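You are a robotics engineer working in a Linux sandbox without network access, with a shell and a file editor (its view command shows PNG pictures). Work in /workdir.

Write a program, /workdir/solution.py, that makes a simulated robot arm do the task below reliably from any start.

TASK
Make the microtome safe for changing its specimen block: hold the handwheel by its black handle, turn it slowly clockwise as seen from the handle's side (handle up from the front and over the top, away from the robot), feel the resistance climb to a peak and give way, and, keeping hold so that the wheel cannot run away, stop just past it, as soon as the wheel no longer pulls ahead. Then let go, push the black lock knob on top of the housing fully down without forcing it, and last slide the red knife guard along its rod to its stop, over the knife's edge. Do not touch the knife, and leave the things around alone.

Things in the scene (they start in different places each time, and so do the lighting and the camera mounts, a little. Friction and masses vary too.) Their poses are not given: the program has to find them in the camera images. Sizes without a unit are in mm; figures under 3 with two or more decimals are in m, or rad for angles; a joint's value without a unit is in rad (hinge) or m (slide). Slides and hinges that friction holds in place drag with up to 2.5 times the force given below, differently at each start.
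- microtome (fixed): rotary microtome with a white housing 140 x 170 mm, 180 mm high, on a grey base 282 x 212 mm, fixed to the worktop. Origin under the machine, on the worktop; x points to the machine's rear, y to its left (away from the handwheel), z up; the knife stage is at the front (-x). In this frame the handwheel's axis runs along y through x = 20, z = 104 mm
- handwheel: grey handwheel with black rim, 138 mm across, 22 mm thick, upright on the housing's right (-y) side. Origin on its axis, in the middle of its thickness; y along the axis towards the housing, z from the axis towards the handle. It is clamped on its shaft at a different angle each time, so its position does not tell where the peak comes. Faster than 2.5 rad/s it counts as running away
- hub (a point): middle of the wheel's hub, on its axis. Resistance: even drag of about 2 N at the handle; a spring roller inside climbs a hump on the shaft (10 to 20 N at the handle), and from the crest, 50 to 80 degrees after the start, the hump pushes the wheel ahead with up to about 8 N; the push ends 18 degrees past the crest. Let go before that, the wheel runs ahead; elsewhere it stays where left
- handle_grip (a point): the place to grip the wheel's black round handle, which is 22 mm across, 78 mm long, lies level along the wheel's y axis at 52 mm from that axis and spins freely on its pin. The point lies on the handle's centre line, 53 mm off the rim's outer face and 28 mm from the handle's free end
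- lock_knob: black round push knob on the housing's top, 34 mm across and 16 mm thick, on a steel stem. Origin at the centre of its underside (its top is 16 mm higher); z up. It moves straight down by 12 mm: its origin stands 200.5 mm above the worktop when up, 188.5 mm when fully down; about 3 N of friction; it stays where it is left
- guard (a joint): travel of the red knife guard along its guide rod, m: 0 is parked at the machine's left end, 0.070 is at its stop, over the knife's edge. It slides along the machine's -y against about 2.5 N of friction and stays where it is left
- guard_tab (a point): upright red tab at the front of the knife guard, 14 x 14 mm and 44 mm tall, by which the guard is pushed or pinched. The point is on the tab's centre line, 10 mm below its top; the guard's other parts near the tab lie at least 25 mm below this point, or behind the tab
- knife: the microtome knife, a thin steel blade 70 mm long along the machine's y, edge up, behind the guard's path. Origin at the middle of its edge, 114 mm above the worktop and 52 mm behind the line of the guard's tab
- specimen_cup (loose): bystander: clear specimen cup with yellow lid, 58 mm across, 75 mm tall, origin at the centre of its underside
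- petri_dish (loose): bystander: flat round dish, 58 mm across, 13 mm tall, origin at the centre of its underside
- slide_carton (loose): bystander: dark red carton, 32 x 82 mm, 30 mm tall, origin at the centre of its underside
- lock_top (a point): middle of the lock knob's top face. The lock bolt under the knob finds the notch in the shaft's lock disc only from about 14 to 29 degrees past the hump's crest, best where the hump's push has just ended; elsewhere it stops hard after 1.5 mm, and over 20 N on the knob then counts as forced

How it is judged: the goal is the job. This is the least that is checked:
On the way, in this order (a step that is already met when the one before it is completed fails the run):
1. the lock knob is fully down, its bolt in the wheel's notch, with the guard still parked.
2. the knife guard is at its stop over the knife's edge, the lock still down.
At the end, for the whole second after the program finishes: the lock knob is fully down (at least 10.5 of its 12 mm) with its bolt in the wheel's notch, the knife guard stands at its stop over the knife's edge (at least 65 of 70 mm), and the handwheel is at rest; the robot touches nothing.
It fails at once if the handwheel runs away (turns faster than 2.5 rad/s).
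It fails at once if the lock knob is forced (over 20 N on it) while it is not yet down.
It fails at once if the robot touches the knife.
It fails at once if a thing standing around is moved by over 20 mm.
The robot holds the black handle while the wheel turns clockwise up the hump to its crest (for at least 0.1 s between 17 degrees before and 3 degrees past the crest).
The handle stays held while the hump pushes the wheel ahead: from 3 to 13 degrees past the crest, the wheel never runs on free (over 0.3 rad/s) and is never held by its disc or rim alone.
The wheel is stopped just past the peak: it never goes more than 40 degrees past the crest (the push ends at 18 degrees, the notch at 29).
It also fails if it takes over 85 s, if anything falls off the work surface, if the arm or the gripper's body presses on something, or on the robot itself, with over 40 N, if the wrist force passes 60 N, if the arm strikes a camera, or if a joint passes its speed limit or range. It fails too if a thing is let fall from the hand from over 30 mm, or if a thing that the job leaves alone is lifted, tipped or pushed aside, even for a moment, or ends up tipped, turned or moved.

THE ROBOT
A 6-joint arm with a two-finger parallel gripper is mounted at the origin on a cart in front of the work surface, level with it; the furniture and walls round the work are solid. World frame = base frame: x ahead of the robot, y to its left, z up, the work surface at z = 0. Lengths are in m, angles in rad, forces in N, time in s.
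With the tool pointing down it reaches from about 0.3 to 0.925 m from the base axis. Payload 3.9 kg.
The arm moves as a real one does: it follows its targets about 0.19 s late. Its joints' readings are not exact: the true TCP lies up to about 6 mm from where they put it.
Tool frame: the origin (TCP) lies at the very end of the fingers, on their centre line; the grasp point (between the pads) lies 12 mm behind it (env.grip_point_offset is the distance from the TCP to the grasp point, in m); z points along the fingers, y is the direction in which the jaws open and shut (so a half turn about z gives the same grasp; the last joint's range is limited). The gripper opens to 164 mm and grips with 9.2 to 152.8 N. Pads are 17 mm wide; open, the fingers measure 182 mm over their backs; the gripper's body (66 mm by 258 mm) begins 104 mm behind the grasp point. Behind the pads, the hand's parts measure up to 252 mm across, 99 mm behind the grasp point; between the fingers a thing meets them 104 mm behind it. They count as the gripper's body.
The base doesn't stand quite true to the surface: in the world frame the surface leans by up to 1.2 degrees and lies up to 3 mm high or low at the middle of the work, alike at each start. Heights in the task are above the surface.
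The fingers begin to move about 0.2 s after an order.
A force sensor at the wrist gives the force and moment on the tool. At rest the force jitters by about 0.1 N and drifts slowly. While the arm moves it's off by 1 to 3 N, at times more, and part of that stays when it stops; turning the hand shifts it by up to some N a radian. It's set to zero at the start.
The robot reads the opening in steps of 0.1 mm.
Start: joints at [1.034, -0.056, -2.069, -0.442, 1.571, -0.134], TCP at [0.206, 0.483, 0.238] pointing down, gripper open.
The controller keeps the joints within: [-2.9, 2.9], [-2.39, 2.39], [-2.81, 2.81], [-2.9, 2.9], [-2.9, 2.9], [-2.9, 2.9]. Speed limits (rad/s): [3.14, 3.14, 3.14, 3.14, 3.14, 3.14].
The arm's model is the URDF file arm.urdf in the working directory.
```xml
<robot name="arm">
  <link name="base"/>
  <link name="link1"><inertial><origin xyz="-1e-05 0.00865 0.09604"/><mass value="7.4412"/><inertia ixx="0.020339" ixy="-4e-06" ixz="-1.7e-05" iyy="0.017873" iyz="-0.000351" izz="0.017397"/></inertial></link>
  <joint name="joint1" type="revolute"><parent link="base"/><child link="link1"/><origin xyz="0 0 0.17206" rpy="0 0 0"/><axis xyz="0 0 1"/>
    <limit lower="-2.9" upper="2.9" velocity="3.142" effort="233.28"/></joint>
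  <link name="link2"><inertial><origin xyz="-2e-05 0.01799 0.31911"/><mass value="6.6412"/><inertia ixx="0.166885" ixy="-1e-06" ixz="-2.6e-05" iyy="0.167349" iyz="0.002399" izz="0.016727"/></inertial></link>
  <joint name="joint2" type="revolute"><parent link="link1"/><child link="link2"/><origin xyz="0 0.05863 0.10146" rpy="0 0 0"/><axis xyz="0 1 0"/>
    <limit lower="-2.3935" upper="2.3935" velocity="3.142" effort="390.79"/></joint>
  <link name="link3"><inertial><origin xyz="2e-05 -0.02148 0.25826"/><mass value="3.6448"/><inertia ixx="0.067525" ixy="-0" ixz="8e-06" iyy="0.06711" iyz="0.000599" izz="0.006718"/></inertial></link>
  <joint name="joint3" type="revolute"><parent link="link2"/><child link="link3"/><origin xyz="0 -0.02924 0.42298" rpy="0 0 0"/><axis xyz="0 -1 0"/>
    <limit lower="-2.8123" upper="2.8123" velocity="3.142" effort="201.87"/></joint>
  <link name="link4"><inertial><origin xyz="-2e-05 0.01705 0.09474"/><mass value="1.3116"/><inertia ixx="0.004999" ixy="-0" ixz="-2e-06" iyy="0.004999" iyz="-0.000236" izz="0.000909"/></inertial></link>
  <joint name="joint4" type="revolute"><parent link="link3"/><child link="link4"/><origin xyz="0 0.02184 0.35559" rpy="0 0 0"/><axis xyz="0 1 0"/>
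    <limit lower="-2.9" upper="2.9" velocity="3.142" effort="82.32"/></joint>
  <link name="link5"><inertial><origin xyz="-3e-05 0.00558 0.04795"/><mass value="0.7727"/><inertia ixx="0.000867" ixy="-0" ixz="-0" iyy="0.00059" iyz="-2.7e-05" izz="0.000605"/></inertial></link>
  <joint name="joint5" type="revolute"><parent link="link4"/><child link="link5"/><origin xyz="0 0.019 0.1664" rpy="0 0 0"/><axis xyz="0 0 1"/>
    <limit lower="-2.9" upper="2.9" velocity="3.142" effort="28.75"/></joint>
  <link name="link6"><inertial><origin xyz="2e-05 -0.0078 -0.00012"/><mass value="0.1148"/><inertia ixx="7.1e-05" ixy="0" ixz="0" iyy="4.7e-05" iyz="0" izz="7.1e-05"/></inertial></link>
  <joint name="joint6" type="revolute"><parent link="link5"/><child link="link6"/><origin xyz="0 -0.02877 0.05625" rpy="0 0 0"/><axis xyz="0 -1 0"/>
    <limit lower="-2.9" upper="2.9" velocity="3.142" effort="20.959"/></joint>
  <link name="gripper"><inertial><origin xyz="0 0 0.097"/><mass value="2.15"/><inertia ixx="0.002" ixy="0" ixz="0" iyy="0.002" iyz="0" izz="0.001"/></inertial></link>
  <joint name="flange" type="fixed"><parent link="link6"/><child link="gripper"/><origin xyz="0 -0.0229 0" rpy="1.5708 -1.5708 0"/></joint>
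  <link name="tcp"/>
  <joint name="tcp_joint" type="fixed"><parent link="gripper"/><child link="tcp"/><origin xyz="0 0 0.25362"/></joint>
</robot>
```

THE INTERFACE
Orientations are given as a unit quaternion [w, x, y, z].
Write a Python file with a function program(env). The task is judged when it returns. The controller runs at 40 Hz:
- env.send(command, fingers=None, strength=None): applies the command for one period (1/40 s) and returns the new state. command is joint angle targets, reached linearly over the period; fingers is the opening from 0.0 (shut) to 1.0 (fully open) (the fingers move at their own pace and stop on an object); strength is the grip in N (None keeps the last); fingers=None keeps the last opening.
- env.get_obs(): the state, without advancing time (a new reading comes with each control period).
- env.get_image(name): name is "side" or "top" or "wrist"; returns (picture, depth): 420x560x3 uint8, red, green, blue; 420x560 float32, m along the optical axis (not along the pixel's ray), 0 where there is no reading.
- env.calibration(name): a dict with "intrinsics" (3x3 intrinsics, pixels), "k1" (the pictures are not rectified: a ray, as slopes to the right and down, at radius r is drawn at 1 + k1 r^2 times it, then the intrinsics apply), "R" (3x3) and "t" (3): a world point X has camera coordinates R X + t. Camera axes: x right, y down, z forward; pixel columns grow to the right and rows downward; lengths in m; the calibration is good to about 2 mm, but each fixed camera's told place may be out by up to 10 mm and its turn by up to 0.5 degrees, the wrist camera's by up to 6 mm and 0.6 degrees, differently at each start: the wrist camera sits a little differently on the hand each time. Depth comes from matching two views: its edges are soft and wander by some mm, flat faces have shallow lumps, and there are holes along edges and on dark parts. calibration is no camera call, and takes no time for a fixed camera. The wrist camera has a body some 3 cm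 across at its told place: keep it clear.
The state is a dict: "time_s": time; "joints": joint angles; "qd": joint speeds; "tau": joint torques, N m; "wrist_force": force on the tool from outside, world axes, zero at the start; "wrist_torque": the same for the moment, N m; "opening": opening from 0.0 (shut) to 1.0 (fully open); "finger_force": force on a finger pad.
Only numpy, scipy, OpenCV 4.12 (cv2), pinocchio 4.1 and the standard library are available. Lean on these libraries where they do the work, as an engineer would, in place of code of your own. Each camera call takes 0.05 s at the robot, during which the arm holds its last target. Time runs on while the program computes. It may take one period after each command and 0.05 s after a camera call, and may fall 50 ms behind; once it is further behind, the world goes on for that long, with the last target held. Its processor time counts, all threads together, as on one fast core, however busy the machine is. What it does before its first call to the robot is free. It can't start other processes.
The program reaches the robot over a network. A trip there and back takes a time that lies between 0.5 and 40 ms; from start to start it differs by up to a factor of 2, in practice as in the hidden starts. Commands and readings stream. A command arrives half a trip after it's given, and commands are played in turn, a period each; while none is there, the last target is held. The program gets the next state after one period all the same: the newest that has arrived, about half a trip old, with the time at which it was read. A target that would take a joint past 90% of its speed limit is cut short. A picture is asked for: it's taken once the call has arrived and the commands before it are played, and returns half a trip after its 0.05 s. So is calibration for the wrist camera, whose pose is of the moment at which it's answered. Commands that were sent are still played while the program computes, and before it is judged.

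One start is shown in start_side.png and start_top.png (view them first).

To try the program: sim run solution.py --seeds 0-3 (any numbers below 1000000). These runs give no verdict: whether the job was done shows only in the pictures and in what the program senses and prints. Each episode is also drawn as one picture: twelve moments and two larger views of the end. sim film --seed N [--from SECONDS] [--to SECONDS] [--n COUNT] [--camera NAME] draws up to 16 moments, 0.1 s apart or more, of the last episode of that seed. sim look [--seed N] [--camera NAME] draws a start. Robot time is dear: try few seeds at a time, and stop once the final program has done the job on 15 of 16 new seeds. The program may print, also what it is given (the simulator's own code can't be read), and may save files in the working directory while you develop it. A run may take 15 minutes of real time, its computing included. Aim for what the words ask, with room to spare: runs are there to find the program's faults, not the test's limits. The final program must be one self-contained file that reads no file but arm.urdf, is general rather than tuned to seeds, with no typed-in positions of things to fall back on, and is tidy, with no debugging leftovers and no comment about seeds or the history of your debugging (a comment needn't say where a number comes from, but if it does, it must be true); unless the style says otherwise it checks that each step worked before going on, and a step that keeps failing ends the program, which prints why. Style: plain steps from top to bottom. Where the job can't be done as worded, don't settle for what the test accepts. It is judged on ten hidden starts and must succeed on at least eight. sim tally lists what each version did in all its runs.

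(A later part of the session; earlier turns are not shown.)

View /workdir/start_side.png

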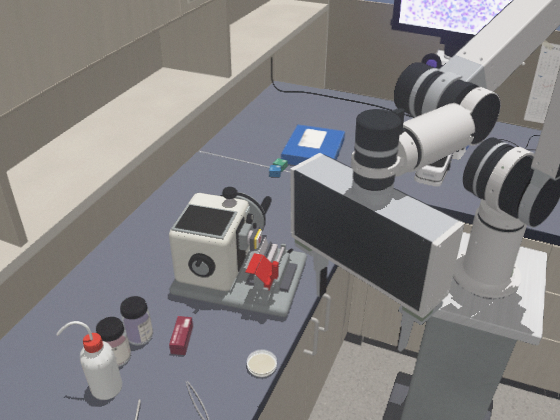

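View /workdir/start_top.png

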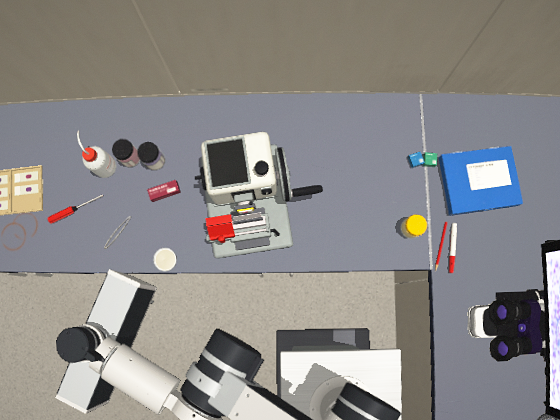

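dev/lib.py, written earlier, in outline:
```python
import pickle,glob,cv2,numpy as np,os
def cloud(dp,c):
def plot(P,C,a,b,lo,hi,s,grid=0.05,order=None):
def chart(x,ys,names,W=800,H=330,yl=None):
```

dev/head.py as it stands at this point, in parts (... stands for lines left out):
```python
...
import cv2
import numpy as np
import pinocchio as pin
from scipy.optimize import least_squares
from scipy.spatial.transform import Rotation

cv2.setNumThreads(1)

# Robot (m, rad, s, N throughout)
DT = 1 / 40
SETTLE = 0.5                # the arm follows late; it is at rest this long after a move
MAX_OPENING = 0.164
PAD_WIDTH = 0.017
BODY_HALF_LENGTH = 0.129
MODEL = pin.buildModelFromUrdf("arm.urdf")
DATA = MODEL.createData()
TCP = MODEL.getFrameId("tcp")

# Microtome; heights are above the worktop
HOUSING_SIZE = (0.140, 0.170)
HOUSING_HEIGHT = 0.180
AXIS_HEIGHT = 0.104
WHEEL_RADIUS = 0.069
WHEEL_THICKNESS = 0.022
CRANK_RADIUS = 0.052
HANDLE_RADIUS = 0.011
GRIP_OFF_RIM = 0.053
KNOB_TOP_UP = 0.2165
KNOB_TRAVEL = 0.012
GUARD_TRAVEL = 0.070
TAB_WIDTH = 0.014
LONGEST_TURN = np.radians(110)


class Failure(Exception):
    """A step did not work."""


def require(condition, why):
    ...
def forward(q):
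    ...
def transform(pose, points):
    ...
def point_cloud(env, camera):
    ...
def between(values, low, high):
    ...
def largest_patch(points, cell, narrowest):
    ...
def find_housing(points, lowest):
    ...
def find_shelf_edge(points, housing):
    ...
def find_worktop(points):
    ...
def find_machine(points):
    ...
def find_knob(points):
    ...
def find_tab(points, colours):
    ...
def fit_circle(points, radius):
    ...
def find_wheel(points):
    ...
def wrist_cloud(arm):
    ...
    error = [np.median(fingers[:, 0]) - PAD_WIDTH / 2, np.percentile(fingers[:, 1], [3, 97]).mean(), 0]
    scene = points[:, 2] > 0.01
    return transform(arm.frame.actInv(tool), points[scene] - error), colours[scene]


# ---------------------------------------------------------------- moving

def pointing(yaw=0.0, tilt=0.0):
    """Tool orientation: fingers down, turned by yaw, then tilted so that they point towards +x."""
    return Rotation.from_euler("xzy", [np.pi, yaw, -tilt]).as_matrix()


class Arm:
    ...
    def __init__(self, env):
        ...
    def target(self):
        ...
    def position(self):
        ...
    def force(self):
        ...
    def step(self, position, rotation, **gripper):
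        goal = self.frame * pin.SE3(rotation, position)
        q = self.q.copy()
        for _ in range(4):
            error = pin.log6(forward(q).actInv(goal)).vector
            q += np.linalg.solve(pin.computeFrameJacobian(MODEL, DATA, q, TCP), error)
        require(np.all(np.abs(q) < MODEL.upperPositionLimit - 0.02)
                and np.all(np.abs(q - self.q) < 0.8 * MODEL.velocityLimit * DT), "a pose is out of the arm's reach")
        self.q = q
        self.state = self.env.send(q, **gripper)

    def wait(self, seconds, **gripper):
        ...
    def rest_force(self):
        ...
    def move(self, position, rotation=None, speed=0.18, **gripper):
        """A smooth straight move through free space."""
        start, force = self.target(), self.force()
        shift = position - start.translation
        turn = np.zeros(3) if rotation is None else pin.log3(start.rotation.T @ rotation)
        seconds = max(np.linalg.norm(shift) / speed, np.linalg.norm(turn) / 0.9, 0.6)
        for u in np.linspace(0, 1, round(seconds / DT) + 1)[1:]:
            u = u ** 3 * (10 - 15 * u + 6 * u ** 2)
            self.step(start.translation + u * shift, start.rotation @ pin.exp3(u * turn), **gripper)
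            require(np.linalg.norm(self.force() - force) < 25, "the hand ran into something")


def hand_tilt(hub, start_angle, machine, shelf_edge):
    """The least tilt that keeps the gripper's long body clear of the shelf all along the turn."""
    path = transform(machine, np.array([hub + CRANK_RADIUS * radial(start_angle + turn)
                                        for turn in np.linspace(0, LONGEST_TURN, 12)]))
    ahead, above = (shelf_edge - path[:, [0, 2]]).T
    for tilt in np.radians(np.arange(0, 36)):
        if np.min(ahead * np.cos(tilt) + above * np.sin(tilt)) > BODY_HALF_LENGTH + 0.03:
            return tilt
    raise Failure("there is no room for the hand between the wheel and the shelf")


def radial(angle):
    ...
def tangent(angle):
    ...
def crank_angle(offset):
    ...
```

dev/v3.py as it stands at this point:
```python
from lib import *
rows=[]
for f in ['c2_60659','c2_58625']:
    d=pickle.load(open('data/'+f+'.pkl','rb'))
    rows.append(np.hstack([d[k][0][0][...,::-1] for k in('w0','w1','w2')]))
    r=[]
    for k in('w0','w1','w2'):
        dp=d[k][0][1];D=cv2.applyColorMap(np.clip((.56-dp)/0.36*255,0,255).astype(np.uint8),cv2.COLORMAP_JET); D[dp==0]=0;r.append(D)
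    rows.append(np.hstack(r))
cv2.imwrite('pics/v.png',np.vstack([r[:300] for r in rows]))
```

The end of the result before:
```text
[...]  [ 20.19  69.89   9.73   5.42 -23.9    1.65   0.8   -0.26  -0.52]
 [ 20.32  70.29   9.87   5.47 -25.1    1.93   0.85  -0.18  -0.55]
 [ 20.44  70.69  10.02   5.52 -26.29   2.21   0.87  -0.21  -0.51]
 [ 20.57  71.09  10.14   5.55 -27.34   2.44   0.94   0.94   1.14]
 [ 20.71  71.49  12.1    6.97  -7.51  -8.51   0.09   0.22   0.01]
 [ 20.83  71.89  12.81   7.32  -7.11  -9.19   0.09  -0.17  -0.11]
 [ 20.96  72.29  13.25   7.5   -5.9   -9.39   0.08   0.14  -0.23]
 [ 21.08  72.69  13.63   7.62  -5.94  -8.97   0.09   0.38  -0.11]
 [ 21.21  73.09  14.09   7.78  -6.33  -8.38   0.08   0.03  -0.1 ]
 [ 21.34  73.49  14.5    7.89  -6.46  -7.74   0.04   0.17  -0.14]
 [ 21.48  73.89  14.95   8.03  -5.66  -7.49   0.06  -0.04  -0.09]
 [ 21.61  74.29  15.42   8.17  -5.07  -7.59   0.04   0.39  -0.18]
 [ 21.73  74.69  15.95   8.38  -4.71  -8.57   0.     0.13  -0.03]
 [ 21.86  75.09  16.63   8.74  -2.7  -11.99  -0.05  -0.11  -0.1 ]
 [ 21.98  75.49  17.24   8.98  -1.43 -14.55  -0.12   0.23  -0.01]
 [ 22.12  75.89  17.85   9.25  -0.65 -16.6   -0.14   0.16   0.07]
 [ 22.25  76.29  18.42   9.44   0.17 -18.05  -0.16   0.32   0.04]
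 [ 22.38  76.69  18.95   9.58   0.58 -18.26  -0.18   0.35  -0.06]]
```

```bash
cd /workdir; python - <<'E'
s=open('dev/head.py').read()
s=s[:s.index('def hand_tilt')].rstrip()+'\n'
s=s.replace("LONGEST_TURN = np.radians(110)\n",'''HUMP_WIDTH = np.radians(35)     # from where the climb is first felt to the end of the push
LONGEST_TURN = np.radians(110)

# How the job is done
TURN_SPEED = np.radians(6)
YIELD_RATE = 1.5e-4         # m/s per N: the hand gives way to forces that do not turn the wheel
GRIP_DEPTH = 0.020          # of the handle behind the fingertips
GRIP_FORCE = 60
OPEN_WIDTH = 0.060
STOP_FORCE = 12             # more than the knob or the guard drags, well short of forcing them
KNOB_TILT = np.radians(10)  # keeps the wrist in front of the wall cabinet
TRIES = 2
''')
s+='''
    def push(self, direction, distance, speed, limit, zero):
        """Advance steadily; returns True as soon as the opposing force passes the limit."""
        start = self.target()
        for travel in np.arange(0, distance, speed * DT) + speed * DT:
            if (zero - self.force()) @ direction > limit:
                return True
            self.step(start.translation + travel * direction, start.rotation)
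        return False


def radial(angle):
    """From the wheel's axis to the handle; the angle is 0 at the front and grows over the top."""
    return np.array([-np.cos(angle), 0, np.sin(angle)])


def crank_angle(offset):
    return np.pi / 2 + np.arctan2(offset[0], offset[2])


def hand_tilt(hub, start_angle, machine, shelf_edge):
    """The least tilt that keeps the gripper's long body clear of the shelf all along the turn."""
    path = transform(machine, np.array([hub + CRANK_RADIUS * radial(start_angle + turn)
                                        for turn in np.linspace(0, LONGEST_TURN, 12)]))
    ahead, above = (shelf_edge - path[:, [0, 2]]).T
    for tilt in np.radians(np.arange(0, 36)):
        if np.min(ahead * np.cos(tilt) + above * np.sin(tilt)) > BODY_HALF_LENGTH + 0.03:
            return tilt
    raise Failure("there is no room for the hand between the wheel and the shelf")


# ---------------------------------------------------------------- the steps

def grip_handle(arm, grip, rotation):
    """Shut the fingers gently on the handle; returns the force reading of the free hand."""
    jaw, approach = rotation[:, 1], rotation[:, 2]
    for _ in range(TRIES):
        arm.move(grip - 0.04 * approach, rotation, speed=0.1, fingers=OPEN_WIDTH / MAX_OPENING)
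        position = grip + GRIP_DEPTH * approach
        arm.move(position, speed=0.05)
        zero = arm.rest_force()
        for width in np.interp(np.arange(0, 2.5, DT), [0, 0.5, 2], [OPEN_WIDTH, 0.038, 0.014]):
            position = position + YIELD_RATE * DT * ((arm.force() - zero) @ jaw) * jaw
            arm.step(position, rotation, fingers=width / MAX_OPENING, strength=15)
        arm.wait(SETTLE, fingers=0.0, strength=GRIP_FORCE)
        if holds_handle(arm):
            return zero
    raise Failure("the fingers do not get hold of the handle")


def holds_handle(arm):
    return (abs(arm.state["opening"] * MAX_OPENING - 2 * HANDLE_RADIUS) < 0.004
            and arm.state["finger_force"] > GRIP_FORCE / 4)


def turn_past_hump(arm, start, zero):
    """Turn until the resistance has peaked, given way and come back; returns the handle's angle."""
    rotation = arm.target().rotation.copy()
    centre = arm.target().translation - CRANK_RADIUS * radial(start)
    angle, stop = start, np.inf
    felt, drag, climb, lowest = [], None, None, np.inf
    while angle < stop:
        force = arm.force() - zero
        reached = crank_angle(arm.position() - centre)
        ahead = radial(reached + np.pi / 2)
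        felt.append(-force @ ahead)
        resistance = np.median(felt[-7:])
        require(holds_handle(arm), "the handle slipped from the fingers")
        require(np.linalg.norm(force) < 50, "the wheel is jammed")

        if drag is None:                        # the first part of the turn shows the even drag
            if reached - start > np.radians(26):
                drag = np.median(felt[len(felt) // 2:])
        elif climb is None:                     # wait for the foot of the hump
            require(reached - start < LONGEST_TURN - HUMP_WIDTH, "no peak in the wheel's resistance is felt")
            if resistance > drag + 3:
                climb = reached
        elif stop == np.inf:                    # wait for the pull to fade on the hump's far side
            lowest = min(lowest, resistance)
            faded = lowest < drag - 2 and resistance > lowest + 0.6 * (drag - lowest)
            beyond = reached - climb - HUMP_WIDTH
            if (faded and beyond > np.radians(-4)) or beyond > np.radians(2):
                require(lowest < drag, "the wheel's resistance rose but did not give way")
                stop = angle + np.radians(1.5)

        centre += YIELD_RATE * DT * (force - (force @ ahead) * ahead)
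        angle += TURN_SPEED * DT
        arm.step(centre + CRANK_RADIUS * radial(angle), rotation)
    arm.wait(SETTLE)
    return angle


def release_handle(arm):
    for width in np.linspace(2 * HANDLE_RADIUS, OPEN_WIDTH, 30):
        arm.wait(DT, fingers=width / MAX_OPENING)
    require(arm.state["opening"] * MAX_OPENING > 3 * HANDLE_RADIUS, "the fingers do not open")
    hand = arm.target()
    arm.move(hand.translation - 0.06 * hand.rotation[:, 2], speed=0.08)


def press_knob(arm, knob):
    """Push the knob down with the shut fingers until it stops, slowly wherever it may stop."""
    down = np.array([0, 0, -1.0])
    hover = knob + [PAD_WIDTH / 3, 0, 0.012]    # the tilted fingers touch with their front edge
    arm.move(hover + [0, 0, 0.015], pointing(tilt=KNOB_TILT), speed=0.1)
    arm.move(hover)
    zero = arm.rest_force()
    if arm.push(down, 0.025, 0.003, 2, zero):
        for distance, speed in ((0.003, 0.0012), (0.006, 0.003), (0.010, 0.0012)):
            if arm.push(down, distance, speed, STOP_FORCE, zero):
                break
    arm.push(-down, 0.004, 0.02, STOP_FORCE, zero)
    arm.move(hover + [0, 0, 0.015])


def slide_guard(arm, tab, remaining):
    """Push the tab along the rod with the side of the shut fingers until the guard stops."""
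    along = np.array([0, -1.0, 0])
    gap, creep = 0.010, 0.007
    beside = tab + [0, (TAB_WIDTH + FINGERS_THICKNESS) / 2 + gap, -0.016]
    arm.move(beside + [0, 0, 0.06], pointing(), speed=0.14)
    arm.move(beside, speed=0.06)
    zero = arm.rest_force()
    if not arm.push(along, gap + remaining - creep, 0.02, STOP_FORCE, zero):
        arm.push(along, 3 * creep, 0.003, STOP_FORCE, zero)
    arm.push(-along, gap, 0.02, STOP_FORCE, zero)
    arm.move(arm.target().translation + [0, 0, 0.08], speed=0.1)


def do_job(arm):
    # 1. Find the microtome and the shelf behind it with the fixed cameras.
    arm.wait(DT, fingers=0.0)
    housing, _ = find_housing(point_cloud(arm.env, "top")[0], HOUSING_HEIGHT - 0.02)
    shelf_edge = find_shelf_edge(point_cloud(arm.env, "side")[0], housing)

    # 2. Measure it from close by with the wrist camera, and work in its frame from here on.
    arm.move(np.append(housing + [-0.105, -0.045], 0.29), pointing())
    arm.frame = find_machine(wrist_cloud(arm)[0])
    overview = arm.target()

    def look():
        arm.move(overview.translation, overview.rotation)
        return wrist_cloud(arm)

    points, colours = wrist_cloud(arm)
    hub, grip = find_wheel(points)
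    parked_tab = find_tab(points, colours)
    start = crank_angle(grip - hub)

    # 3. Take the handle from above, turn the wheel just past the hump and let go.
    beside_wheel = np.array([hub[0] - 0.09, hub[1], 0.24])
    arm.move(beside_wheel, pointing(-np.pi / 2), fingers=OPEN_WIDTH / MAX_OPENING)
    zero = grip_handle(arm, grip, pointing(-np.pi / 2, hand_tilt(hub, start, arm.frame, shelf_edge)))
    stopped = turn_past_hump(arm, start, zero)
    release_handle(arm)
    arm.move(beside_wheel, pointing(-np.pi / 2), speed=0.12, fingers=0.0)
    points, colours = look()
    hub, grip = find_wheel(points)
    require(abs(crank_angle(grip - hub) - stopped) < np.radians(10), "the wheel did not stay where it was left")
    print(f"wheel turned by {np.degrees(crank_angle(grip - hub) - start):.1f} degrees")

    # 4. Push the lock knob down.
    knob = find_knob(points)
    raised = knob[2]
    for _ in range(TRIES):
        press_knob(arm, knob)
        points, colours = look()
        knob = find_knob(points)
        if raised - knob[2] > KNOB_TRAVEL - 0.0012:
            break
    else:
        raise Failure(f"the lock knob stops after {1000 * (raised - knob[2]):.1f} mm")
    print(f"lock knob down by {1000 * (raised - knob[2]):.1f} mm")

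    # 5. Slide the guard over the knife.
    tab, travel = find_tab(points, colours), 0.0
    for _ in range(TRIES):
        slide_guard(arm, tab, GUARD_TRAVEL - travel)
        tab = find_tab(*look())
        travel = parked_tab[1] - tab[1]
        if travel > GUARD_TRAVEL - 0.004:
            break
    else:
        raise Failure(f"the knife guard stops after {1000 * travel:.1f} mm")
    print(f"knife guard slid by {1000 * travel:.1f} mm")


def program(env):
    try:
        do_job(Arm(env))
        print("the microtome is safe")
    except Failure as failure:
        print(f"stopped: {failure}")
'''
s=s.replace("PAD_WIDTH = 0.017\n","PAD_WIDTH = 0.017\nFINGERS_THICKNESS = 0.018   # both together, shut\n")
open('solution.py','w').write(s)
E
cat > dev/tail.py <<'E'

import pickle,sys
_program=program
class Spy:
    def __init__(s,env):s.e=env;s.log=[];s.ims=[]
    def __getattr__(s,n):return getattr(s.e,n)
    def get_image(s,n):
        r=s.e.get_image(n);s.ims.append([n,r,s.e.get_obs()]);return r
    def calibration(s,n):
        c=s.e.calibration(n);s.ims[-1].append(c);return c
    def send(s,q,**k):
        o=s.e.send(q,**k);f=sys._getframe(1);ph='';ex=None
        while f and f.f_code.co_name!='do_job':
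            ph=f.f_code.co_name;L=f.f_locals;f=f.f_back
        if ph=='turn_past_hump':ex=[L['reached'],L['felt'][-1],L['drag'],L['climb'],L['lowest'],L['stop'],L['start']]
        s.log.append((ph,o,np.array(q),ex));return o
def program(env):
    s=Spy(env)
    try:_program(s)
    finally:
        name='%06d'%(int(s.ims[0][1][0].astype(int).sum())%1000000);print('log',name)
        pickle.dump((s.log,s.ims),open('/workdir/data/r_%s.pkl'%name,'wb'))
E
cat > dev/rep.py <<'E'
from lib import *
import sys,re;sys.path.insert(0,'.')
from solution import *
txt=open('data/last.txt').read();rows=[]
for seed,name in re.findall(r'seed (\d+): .*?log (\d+)',txt,re.S):
    log,ims=pickle.load(open('data/r_%s.pkl'%name,'rb'));ch=[];msg='seed %s'%seed
    T=[l for l in log if l[0]=='turn_past_hump']
    if T:
        a=np.degrees([l[3][0] for l in T]);r=np.array([l[3][1] for l in T]);e=T[-1][3]
        v=max(np.linalg.norm((pin.computeFrameJacobian(MODEL,DATA,l[1]['joints'],TCP)@l[1]['qd'])[:3]) for l in T)/.052
        cl=np.degrees(e[3] or 0);tilt=np.degrees(np.arccos(-forward(T[0][2]).rotation[2,2]))
        msg+=' start %.0f tilt %.0f climb +%.0f end-climb %.1f drag %.1f peak %.1f low %.1f vmax %.2f'%(np.degrees(e[6]),tilt,cl-np.degrees(e[6]),a[-1]-cl,e[2] or 0,r.max(),e[4],v)
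        ch.append(chart(a-cl,[r],['seed %s res'%seed],W=600,H=220))
    for ph,ax in(('press_knob',2),('slide_guard',1)):
        K=[l for l in log if l[0]==ph]
        if K:
            t=np.array([l[1]['time_s'] for l in K]);F=np.array([l[1]['wrist_force'] for l in K]);q=np.array([l[2] for l in K])
            i=np.nonzero(np.all(q[25:]==q[:-25],1))[0][0]+25;F=F-F[i];p=np.array([forward(l[1]['joints']).translation for l in K])
            msg+=' %s %.1fN'%(ph,np.linalg.norm(F[i:],axis=1).max());ch.append(chart((p[i,ax]-p[i:-20,ax])*1e3,F[i:-20].T,'xyz',W=480,H=220))
    msg+=' q3min %.2f'%min(l[2][2] for l in log);print(msg)
    im=np.full((220,1560,3),255,np.uint8)
    if ch:c=np.hstack(ch);im[:,:c.shape[1]]=c
    rows.append(im)
cv2.imwrite('pics/v.png',np.vstack(rows))
E
cat > dev/go.sh <<'E'
cd /workdir; cat solution.py dev/tail.py > dev/logged.py; sim run dev/logged.py --seeds $1 | tee data/last.txt; python dev/rep.py
E
sh dev/go.sh 0-3
```

View /workdir/pics/v.png

```text
seed 0: ran (59.83 s, 0.33 s of it while the program computed)
  peaks (forces smoothed over 0.04 s; joint_speed as a share of its limit): {'wrist_N': 23.52, 'joint_speed': 0.47}
  printed:
    wheel turned by 78.6 degrees
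    lock knob down by 12.0 mm
    knife guard slid by 70.0 mm
    the microtome is safe
    log 893188
seed 1: ran (58.28 s, 0.21 s of it while the program computed)
  peaks (forces smoothed over 0.04 s; joint_speed as a share of its limit): {'wrist_N': 30.65, 'joint_speed': 0.63}
  printed:
    wheel turned by 91.2 degrees
    lock knob down by 12.1 mm
    knife guard slid by 68.9 mm
    the microtome is safe
    log 452752
seed 2: ran (59.13 s, 0.23 s of it while the program computed)
  peaks (forces smoothed over 0.04 s; joint_speed as a share of its limit): {'wrist_N': 24.09, 'joint_speed': 0.44}
  printed:
    wheel turned by 84.6 degrees
    lock knob down by 11.9 mm
    knife guard slid by 69.7 mm
    the microtome is safe
    log 612729
seed 3: ran (62.39 s, 0.35 s of it while the program computed)
  peaks (forces smoothed over 0.04 s; joint_speed as a share of its limit): {'wrist_N': 25.76, 'joint_speed': 0.43}
  printed:
    wheel turned by 94.0 degrees
    lock knob down by 11.9 mm
    knife guard slid by 68.4 mm
    the microtome is safe
    log 515634
seed 0 drawn, picture: /workdir/pics/film_17_0.png
seed 1 drawn, picture: /workdir/pics/film_17_1.png
seed 2 drawn, picture: /workdir/pics/film_17_2.png
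seed 3 drawn, picture: /workdir/pics/film_17_3.png
4 run
seed 0 start 51 tilt 14 climb +38 end-climb 35.1 drag 3.3 peak 23.5 low -8.1 vmax 0.46 press_knob 16.8N slide_guard 16.0N q3min -2.51
seed 1 start 6 tilt 21 climb +44 end-climb 35.0 drag 4.8 peak 23.7 low -4.9 vmax 1.03 press_knob 16.6N slide_guard 14.9N q3min -2.57
seed 2 start 33 tilt 2 climb +43 end-climb 36.0 drag 3.6 peak 22.2 low -3.7 vmax 0.67 press_knob 16.7N slide_guard 17.9N q3min -2.45
seed 3 start 1 tilt 4 climb +56 end-climb 35.1 drag 2.8 peak 23.6 low -6.4 vmax 0.95 press_knob 16.7N slide_guard 13.7N q3min -2.49
```

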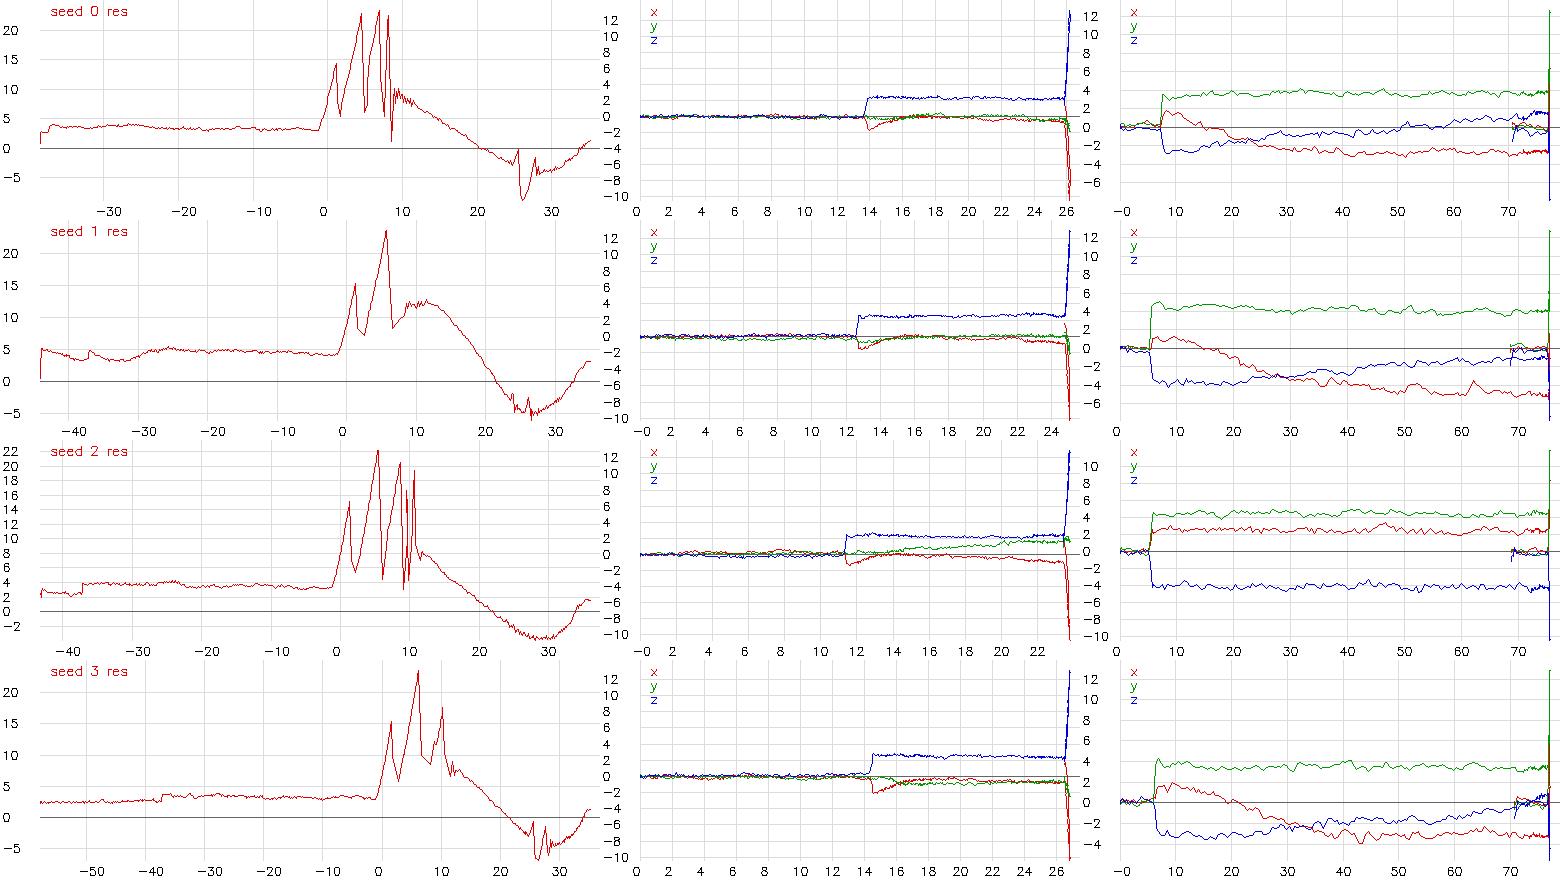

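```bash
cd /workdir; python - <<'E'
s=open('solution.py').read()
a=s.index('def press_knob');b=s.index('def slide_guard')
s=s[:a]+'''def press_knob(arm, knob):
    """Push the knob slowly down with the shut fingers until it stops."""
    down = np.array([0, 0, -1.0])
    gap = 0.009
    hover = knob + [PAD_WIDTH / 3, 0, gap]      # the tilted fingers touch with their front edge
    arm.move(hover - 0.018 * down, pointing(tilt=KNOB_TILT), speed=0.1)
    arm.move(hover)
    zero = arm.rest_force()
    arm.push(down, 2 * gap + KNOB_TRAVEL, 0.002, STOP_FORCE, zero)
    arm.push(-down, 0.004, 0.02, STOP_FORCE, zero)
    arm.move(hover - 0.018 * down)


'''+s[b:]
s=s.replace("STOP_FORCE = 12 ","STOP_FORCE = 10 ").replace("gap, creep = 0.010, 0.007","gap, creep = 0.013, 0.010")
s=s.replace("3 * creep","2 * creep").replace("drag + 3:","drag + 5:").replace("np.radians(1.5)","np.radians(2.5)")
s=s.replace("< np.radians(10), \"the wheel did","< np.radians(15), \"the wheel did")
s=s.replace("HUMP_WIDTH = np.radians(35)     #","HUMP_WIDTH = np.radians(34.5)   #")
open('solution.py','w').write(s)
E
sim film --seed 1 --from 8 --to 56 --n 16
```

View /workdir/pics/film_17_1.png

```text
picture: /workdir/pics/part_0_1.png
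```

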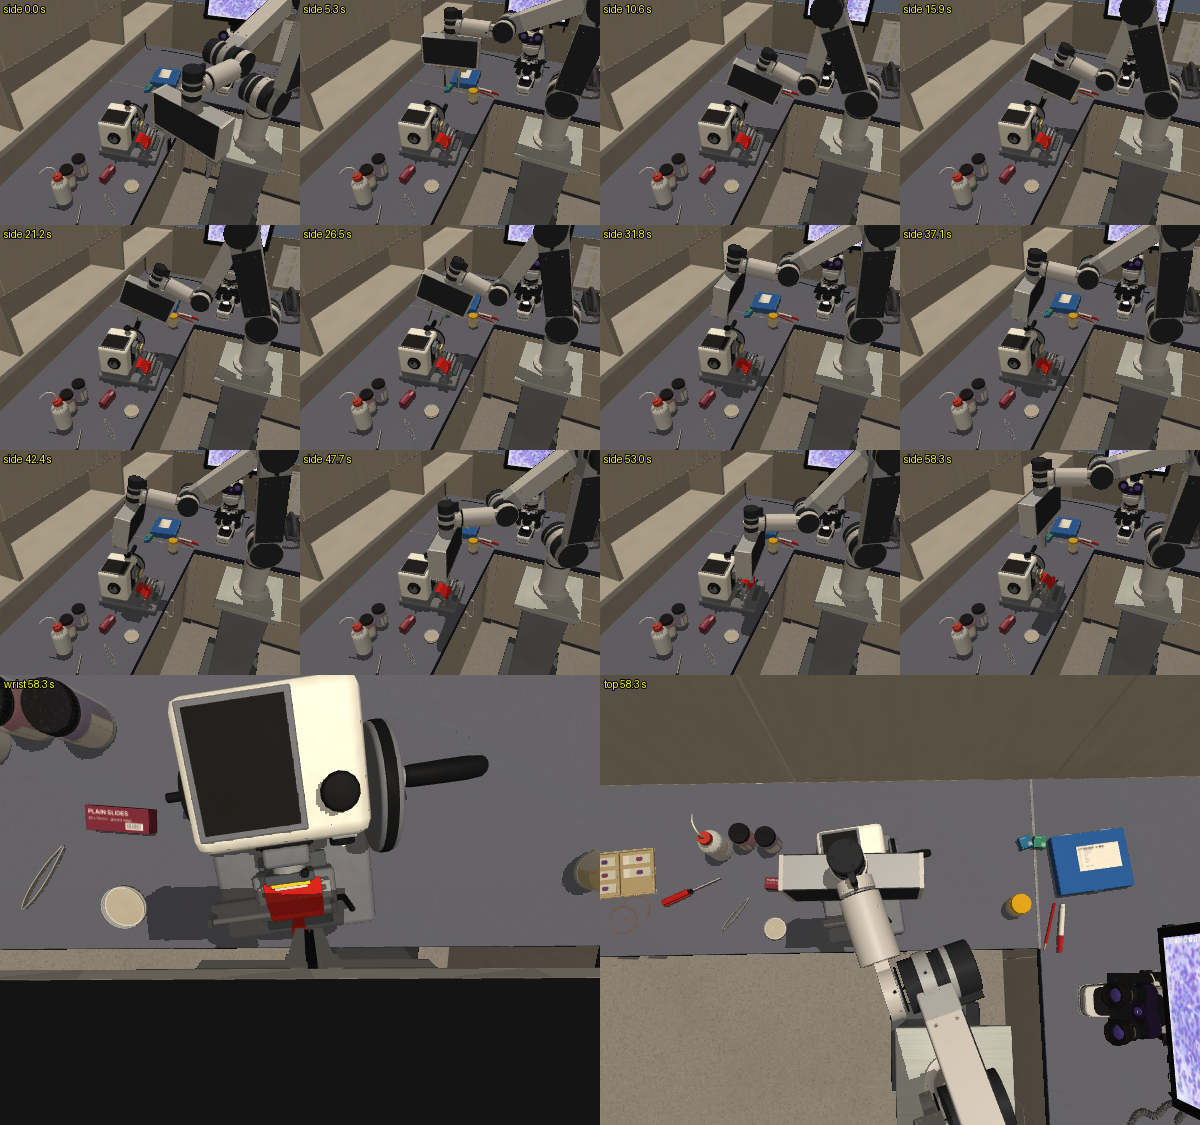

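```bash
cd /workdir; python - <<'E'
s=open('solution.py').read()
a=s.index('    arm.move(np.append(housing + [-0.105');b=s.index('    start = crank_angle(grip - hub)')
s=s[:a]+'''    arm.move(np.append(housing + [-0.097, -0.045], 0.29), pointing())
    points, _ = wrist_cloud(arm)
    arm.frame = find_machine(points)
    hub, grip = find_wheel(transform(arm.frame.inverse(), points))
'''+s[b:]
s=s.replace("look()","look(arm)")
s=s.replace('''def grip_handle(''','''def look(arm):
    """View the wheel, the knob and the guard's whole path from above the knife stage."""
    arm.move(np.array([-0.14, -0.02, 0.28]), pointing())
    return wrist_cloud(arm)


def grip_handle(''')
s=s.replace('''    points, colours = look(arm)
    hub, grip''','''    points, _ = look(arm)
    hub, grip''')
s=s.replace("    tab, travel = find_tab(points, colours), 0.0\n","    parked_tab = find_tab(points, colours)\n    tab, travel = parked_tab, 0.0\n")
open('solution.py','w').write(s)
E
sh dev/go.sh 10-15
```

View /workdir/pics/v.png

```text
seed 10: ran (58.88 s, 0.26 s of it while the program computed)
  peaks (forces smoothed over 0.04 s; joint_speed as a share of its limit): {'wrist_N': 23.36, 'joint_speed': 0.45}
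  printed:
    wheel turned by 86.4 degrees
    lock knob down by 11.8 mm
    knife guard slid by 68.3 mm
    the microtome is safe
    log 036892
seed 11: ran (60.38 s, 0.22 s of it while the program computed)
  peaks (forces smoothed over 0.04 s; joint_speed as a share of its limit): {'wrist_N': 23.67, 'joint_speed': 0.45}
  printed:
    wheel turned by 94.5 degrees
    lock knob down by 11.9 mm
    knife guard slid by 70.2 mm
    the microtome is safe
    log 054402
seed 12: ran (62.38 s, 0.23 s of it while the program computed)
  peaks (forces smoothed over 0.04 s; joint_speed as a share of its limit): {'wrist_N': 23.07, 'joint_speed': 0.45}
  printed:
    wheel turned by 91.2 degrees
    lock knob down by 11.9 mm
    knife guard slid by 69.8 mm
    the microtome is safe
    log 861729
seed 13: ran (6.78 s, 0.12 s of it while the program computed)
  peaks (forces smoothed over 0.04 s; joint_speed as a share of its limit): {'wrist_N': 1.69, 'joint_speed': 0.48}
  printed:
    stopped: a pose is out of the arm's reach
    log 040224
seed 14: ran (6.78 s, 0.12 s of it while the program computed)
  peaks (forces smoothed over 0.04 s; joint_speed as a share of its limit): {'wrist_N': 1.97, 'joint_speed': 0.52}
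  printed:
    stopped: a pose is out of the arm's reach
    log 638210
seed 15: ran (61.02 s, 0.25 s of it while the program computed)
  peaks (forces smoothed over 0.04 s; joint_speed as a share of its limit): {'wrist_N': 23.95, 'joint_speed': 0.46}
  printed:
    wheel turned by 85.1 degrees
    lock knob down by 12.1 mm
    knife guard slid by 69.0 mm
    the microtome is safe
    log 740516
seed 10 drawn, picture: /workdir/pics/film_23_10.png
seed 11 drawn, picture: /workdir/pics/film_23_11.png
seed 12 drawn, picture: /workdir/pics/film_23_12.png
seed 13 drawn, picture: /workdir/pics/film_23_13.png
seed 14 drawn, picture: /workdir/pics/film_23_14.png
seed 15 drawn, picture: /workdir/pics/film_23_15.png
6 run
seed 10 start -9 tilt 8 climb +48 end-climb 35.2 drag 4.1 peak 23.6 low -3.6 vmax 1.19 press_knob 15.4N slide_guard 12.5N q3min -2.45
seed 11 start 37 tilt 1 climb +54 end-climb 35.8 drag 3.6 peak 23.4 low -6.8 vmax 0.46 press_knob 16.1N slide_guard 16.9N q3min -2.42
seed 12 start -7 tilt 1 climb +52 end-climb 36.0 drag 3.9 peak 23.4 low -4.2 vmax 1.18 press_knob 14.9N slide_guard 12.7N q3min -2.40
seed 13 q3min -2.36
seed 14 q3min -2.35
seed 15 start -7 tilt 5 climb +47 end-climb 34.9 drag 3.9 peak 23.6 low -3.8 vmax 1.35 press_knob 14.3N slide_guard 16.0N q3min -2.43
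```

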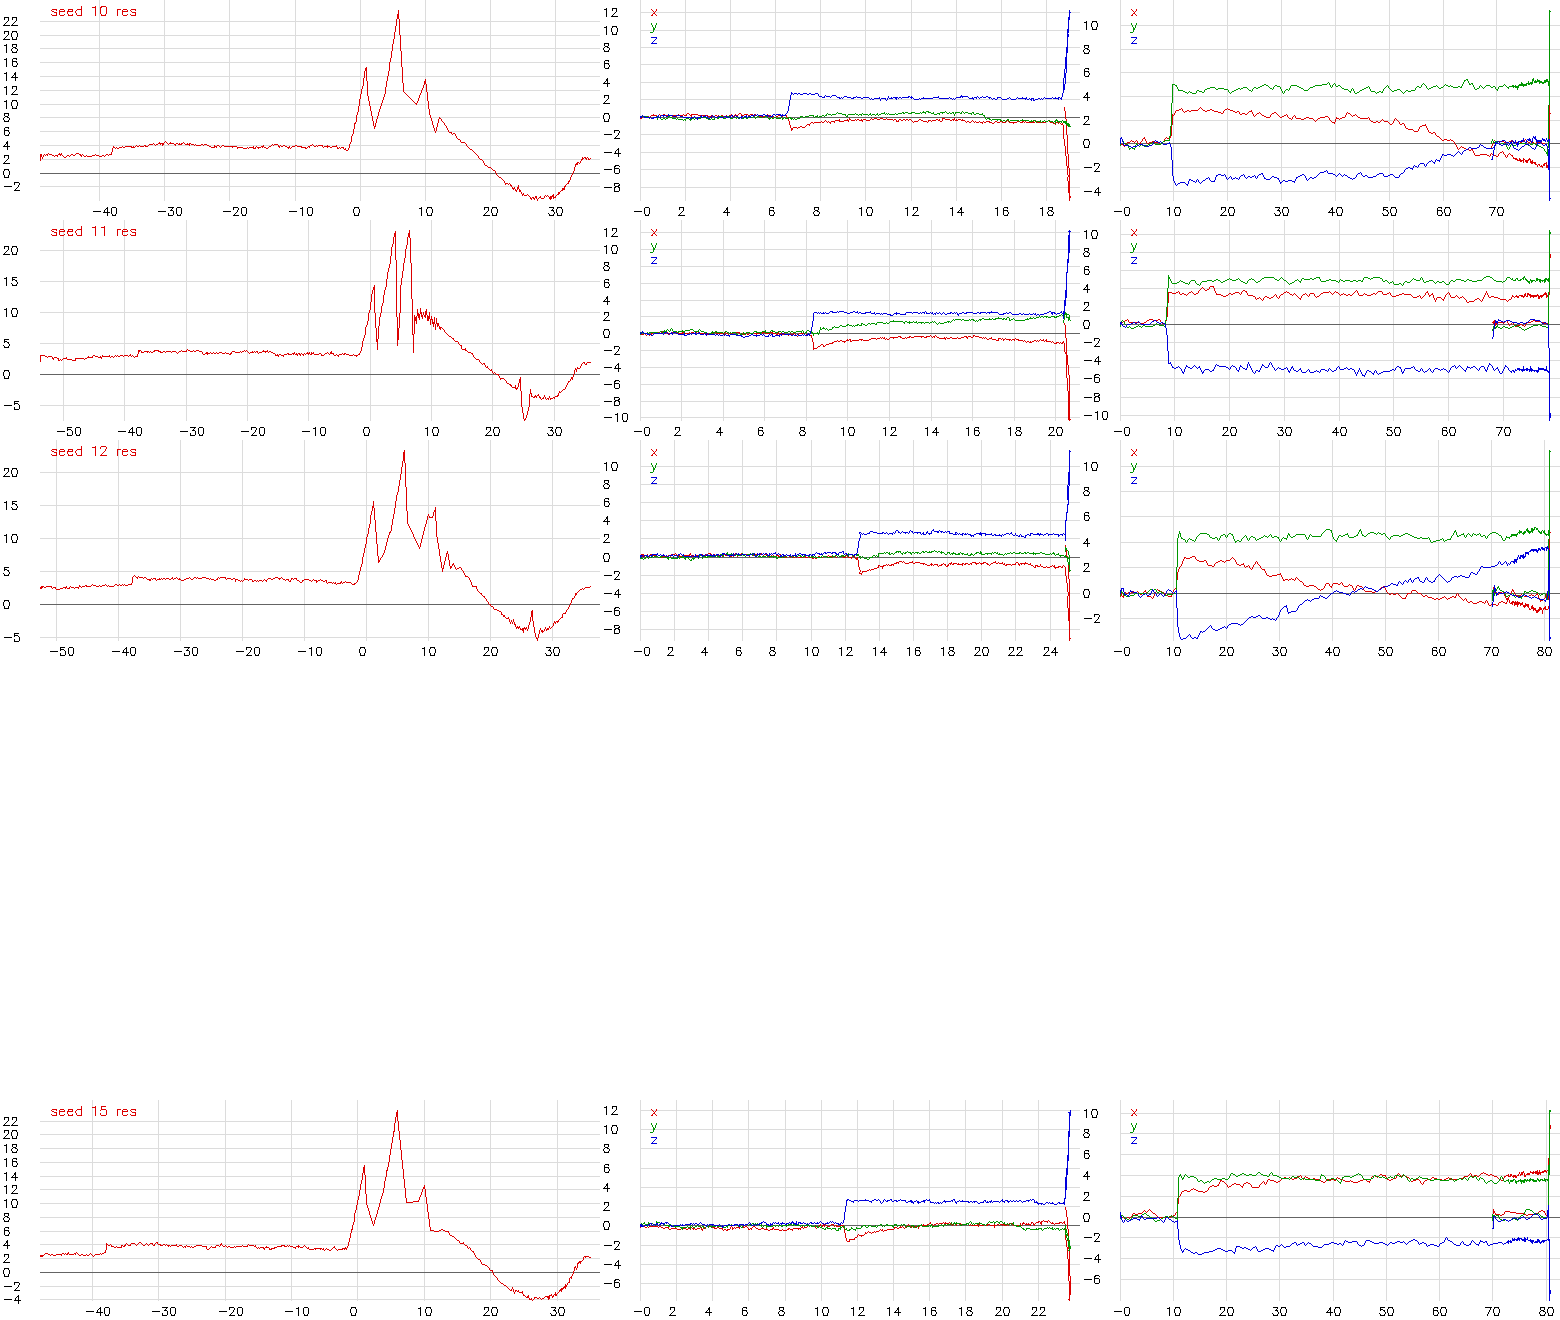

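```bash
cd /workdir; cat > dev/t2.py <<'E'
from lib import *
import sys;sys.path.insert(0,'.')
from solution import *
np.set_printoptions(precision=3,suppress=True,linewidth=200)
for f in sorted(glob.glob('data/r_*')):
    log,ims=pickle.load(open(f,'rb'))
    class E:
        k=0
        def get_image(s,n):return ims[s.k][1]
        def calibration(s,n):return ims[s.k][3]
        def get_obs(s):return ims[s.k][2]
        def send(s,*a,**k):return s.get_obs()
    e=E();h,_=find_housing(point_cloud(e,'top')[0],.16);e.k=1;sh=find_shelf_edge(point_cloud(e,'side')[0],h);e.k=2
    a=Arm(e);P,_=wrist_cloud(a);M=find_machine(P);hub,g=find_wheel(transform(M.inverse(),P));st=crank_angle(g-hub)
    q=np.array([l[2] for l in log])
    print(f,M.translation,'yaw %.1f start %.0f tilt %.0f'%tuple(np.degrees([pin.rpy.matrixToRpy(M.rotation)[2],st,hand_tilt(hub,st,M,sh)])),sh,hub)
    if len(log)<400:print(log[-1][0],q[-3:],forward(q[-1]).translation)
    else: print('   ',q.min(0),q.max(0))
E
python dev/t2.py
```

```text
data/r_036892.pkl [0.628 0.133 0.004] yaw -6.0 start -9 tilt 7 [0.726 0.334] [-0.029 -0.167  0.103]
    [-0.196 -0.251 -2.452 -1.333  1.551 -0.134] [ 1.034  0.31  -1.97  -0.28   1.591  1.49 ]
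data/r_040224.pkl [0.626 0.229 0.011] yaw -4.3 start 36 tilt 21 [0.719 0.34 ] [-0.029 -0.168  0.103]
grip_handle [[ 0.01  -0.146 -2.303 -0.732  1.557  1.654]
 [ 0.011 -0.138 -2.329 -0.788  1.555  1.654]
 [ 0.012 -0.127 -2.357 -0.849  1.553  1.655]] [0.503 0.071 0.218]
data/r_054402.pkl [0.586 0.17  0.005] yaw -8.3 start 37 tilt 0 [0.739 0.346] [-0.029 -0.167  0.103]
    [-0.113 -0.301 -2.424 -0.917  1.513 -0.134] [ 1.034  0.212 -2.044 -0.261  1.572  1.615]
data/r_452752.pkl [0.606 0.257 0.007] yaw 8.1 start 6 tilt 20 [0.726 0.335] [-0.029 -0.168  0.104]
    [-0.024 -0.166 -2.571 -1.808  1.554 -0.134] [ 1.034  0.461 -1.949 -0.283  1.632  1.439]
data/r_515634.pkl [0.583 0.143 0.008] yaw 1.6 start 2 tilt 3 [0.725 0.349] [-0.029 -0.168  0.104]
    [-0.22  -0.322 -2.493 -1.123  1.567 -0.134] [ 1.034  0.193 -2.069 -0.251  1.592  1.361]
data/r_612729.pkl [0.593 0.142 0.005] yaw -7.3 start 33 tilt 1 [0.739 0.333] [-0.029 -0.168  0.104]
    [-0.174 -0.29  -2.448 -0.963  1.532 -0.134] [ 1.034  0.194 -2.041 -0.262  1.575  1.534]
data/r_638210.pkl [0.623 0.167 0.008] yaw 6.2 start 22 tilt 24 [0.734 0.339] [-0.029 -0.169  0.104]
grip_handle [[-0.19  -0.083 -2.292 -0.798  1.622  1.277]
 [-0.193 -0.075 -2.32  -0.856  1.629  1.275]
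 [-0.197 -0.064 -2.349 -0.917  1.636  1.273]] [ 0.529 -0.013  0.209]
data/r_740516.pkl [0.613 0.223 0.008] yaw -8.4 start -7 tilt 4 [0.718 0.337] [-0.028 -0.169  0.104]
    [-0.014 -0.206 -2.431 -1.179  1.514 -0.134] [ 1.034  0.236 -1.955 -0.282  1.577  1.718]
data/r_861729.pkl [0.593 0.245 0.01 ] yaw -5.5 start -7 tilt 0 [0.727 0.342] [-0.029 -0.167  0.104]
    [ 0.016 -0.243 -2.403 -1.05   1.514 -0.134] [ 1.034  0.202 -1.955 -0.282  1.578  1.704]
data/r_893188.pkl [0.611 0.142 0.009] yaw -8.0 start 51 tilt 13 [0.723 0.324] [-0.03  -0.168  0.103]
    [-0.182 -0.272 -2.506 -1.357  1.546 -0.134] [ 1.034  0.286 -2.005 -0.273  1.592  1.539]
```

```bash
cd /workdir; python - <<'E'
s=open('solution.py').read()
a=s.index('        goal = self.frame * pin.SE3(rotation, position)');b=s.index('        self.q = q\n')
s=s[:a]+'''        q = inverse(self.frame * pin.SE3(rotation, position), self.q)
        require(np.all(np.abs(q - self.q) < 0.8 * MODEL.velocityLimit * DT), "a joint would move too fast")
'''+s[b:]
s=s.replace('''def pointing(''','''def inverse(goal, q):
    """The joint angles near q that put the TCP at a nearby goal."""
    for _ in range(4):
        error = pin.log6(forward(q).actInv(goal)).vector
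        q = q + np.linalg.solve(pin.computeFrameJacobian(MODEL, DATA, q, TCP), error)
    require(np.all(np.abs(q) < MODEL.upperPositionLimit - 0.02), "a pose is out of the arm's reach")
    return q


def pointing(''')
a=s.index('        seconds = max(np.linalg.norm(shift)');b=s.index('        for u in np.linspace(0, 1, round')
s=s[:a]+'''        path, pieces = [self.q], 12
        for u in np.linspace(0, 1, pieces + 1)[1:]:
            pose = pin.SE3(start.rotation @ pin.exp3(u * turn), start.translation + u * shift)
            path.append(inverse(self.frame * pose, path[-1]))
        sweep = pieces * np.abs(np.diff(path, axis=0)).max()
        seconds = max(np.linalg.norm(shift) / speed, sweep / JOINT_SPEED, 0.6)
'''+s[b:]
s=s.replace("MAX_OPENING = 0.164\n","JOINT_SPEED = 0.9           # mean over a move\nMAX_OPENING = 0.164\n")
s=s.replace("np.arange(0, 36)","np.arange(0, 41)")
open('solution.py','w').write(s)
E
cat > dev/t3.py <<'E'
from lib import *
import sys,itertools;sys.path.insert(0,'.')
from solution import *
np.set_printoptions(precision=2,suppress=True,linewidth=200)
class E:
    def __init__(s):s.q=[np.array([1.034,-.056,-2.069,-.442,1.571,-.134])]
    def get_obs(s):return dict(joints=s.q[-1],wrist_force=np.zeros(3))
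    def send(s,q,**k):s.q.append(q);return s.get_obs()
for x,y,yaw,st in itertools.product((.575,.64),(.12,.27),(-10,10),(-15,55)):
    e=E();a=Arm(e);s=np.radians(st);M=pin.SE3(pin.rpy.rpyToMatrix(0,-.02,np.radians(yaw)),np.array([x,y,.007]));hub=np.array([-.029,-.168,.104])
    try:
        a.move(np.array([x-.107,y-.045,.29]),pointing());a.frame=M;bw=np.array([hub[0]-.09,hub[1],.24]);a.move(bw,pointing(-np.pi/2))
        t=hand_tilt(hub,s,M,np.array([.72,.33]));R=pointing(-np.pi/2,t);g=hub+.052*radial(s);a.move(g-.04*R[:,2],R,speed=.1);a.move(g+.02*R[:,2])
        for u in np.linspace(0,1.8,100):a.step(hub+.052*radial(s+u)+.02*R[:,2],R)
        a.move(a.target().translation-.06*R[:,2]);a.move(bw,pointing(-np.pi/2));a.move(np.array([-.14,-.02,.28]),pointing())
        a.move(np.array([-.023,-.054,.2435]),pointing(tilt=KNOB_TILT));a.move(np.array([-.14,-.02,.28]),pointing());a.move(np.array([-.168,.1,.18]));a.move(np.array([-.168,.1,.12]));a.move(np.array([-.168,0,.12]))
        B=np.array([[i,j,k] for i in(-.033,.033) for j in np.linspace(-.129,.129,9) for k in np.linspace(-.254,-.11,12)]);sh=cab=j4=9
        for q in e.q:
            T=forward(q);P=transform(T,B);sh=min(sh,np.hypot(np.maximum(.725-P[:,0],0),np.maximum(abs(P[:,2]-.34)-.015,0)).min());j4=min(j4,np.hypot(*DATA.oMi[4].translation[:2]))
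            w=T.act(np.array([0,0,-.375]));cab=min(cab,np.hypot(max(.6-.035-w[0],0),max(.635-w[2],0)))
        print(x,y,yaw,st,'tilt %.0f'%np.degrees(t),np.min(e.q,0)[2:4],'shelf %.3f cab %.3f j4r %.3f'%(sh,cab,j4))
    except Failure as f:print(x,y,yaw,st,f)
for f in sorted(glob.glob('data/r_*')):
    log,_=pickle.load(open(f,'rb'));r=np.array([l[3][1] for l in log if l[3]])
    if len(r):k=np.argmax(r);print(r[k:k+6])
E
python dev/t3.py
```

```text
0.575 0.12 -10 -15 tilt 0 [-2.51 -1.1 ] shelf 0.083 cab 0.084 j4r 0.197
0.575 0.12 -10 55 tilt 1 [-2.51 -0.93] shelf 0.037 cab 0.087 j4r 0.197
0.575 0.12 10 -15 tilt 6 [-2.55 -1.26] shelf 0.040 cab 0.075 j4r 0.189
0.575 0.12 10 55 tilt 20 [-2.55 -1.55] shelf 0.034 cab 0.081 j4r 0.189
0.575 0.27 -10 -15 tilt 0 [-2.46 -1.09] shelf 0.083 cab 0.084 j4r 0.215
0.575 0.27 -10 55 tilt 1 [-2.36 -0.92] shelf 0.037 cab 0.087 j4r 0.215
0.575 0.27 10 -15 tilt 6 [-2.42 -1.28] shelf 0.040 cab 0.075 j4r 0.245
0.575 0.27 10 55 tilt 20 [-2.53 -1.62] shelf 0.034 cab 0.081 j4r 0.219
0.64 0.12 -10 -15 tilt 9 [-2.47 -1.41] shelf 0.041 cab 0.032 j4r 0.240
0.64 0.12 -10 55 tilt 22 [-2.56 -1.73] shelf 0.033 cab 0.032 j4r 0.212
0.64 0.12 10 -15 tilt 35 [-2.64 -2.35] shelf 0.036 cab 0.022 j4r 0.210
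0.64 0.12 10 55 there is no room for the hand between the wheel and the shelf
0.64 0.27 -10 -15 tilt 9 [-2.42 -1.37] shelf 0.041 cab 0.032 j4r 0.269
0.64 0.27 -10 55 tilt 22 [-2.5  -1.66] shelf 0.033 cab 0.032 j4r 0.232
0.64 0.27 10 -15 tilt 35 [-2.63 -2.44] shelf 0.036 cab 0.022 j4r 0.211
0.64 0.27 10 55 there is no room for the hand between the wheel and the shelf
[23.64 11.81  9.92 12.57 13.57  8.63]
[23.35 20.77  3.44  9.59  9.05  8.14]
[23.65  8.23  9.9  10.26 10.94 12.25]
[23.64 10.    8.43 12.18 12.02 11.65]
[22.2   4.47  8.96 10.51 11.13 11.43]
[23.63 22.64 10.2  10.26 12.66  6.16]
[23.44 12.42  8.55 12.01 13.65 13.23]
[23.46 12.11  5.41 11.52 14.89 17.39]
```

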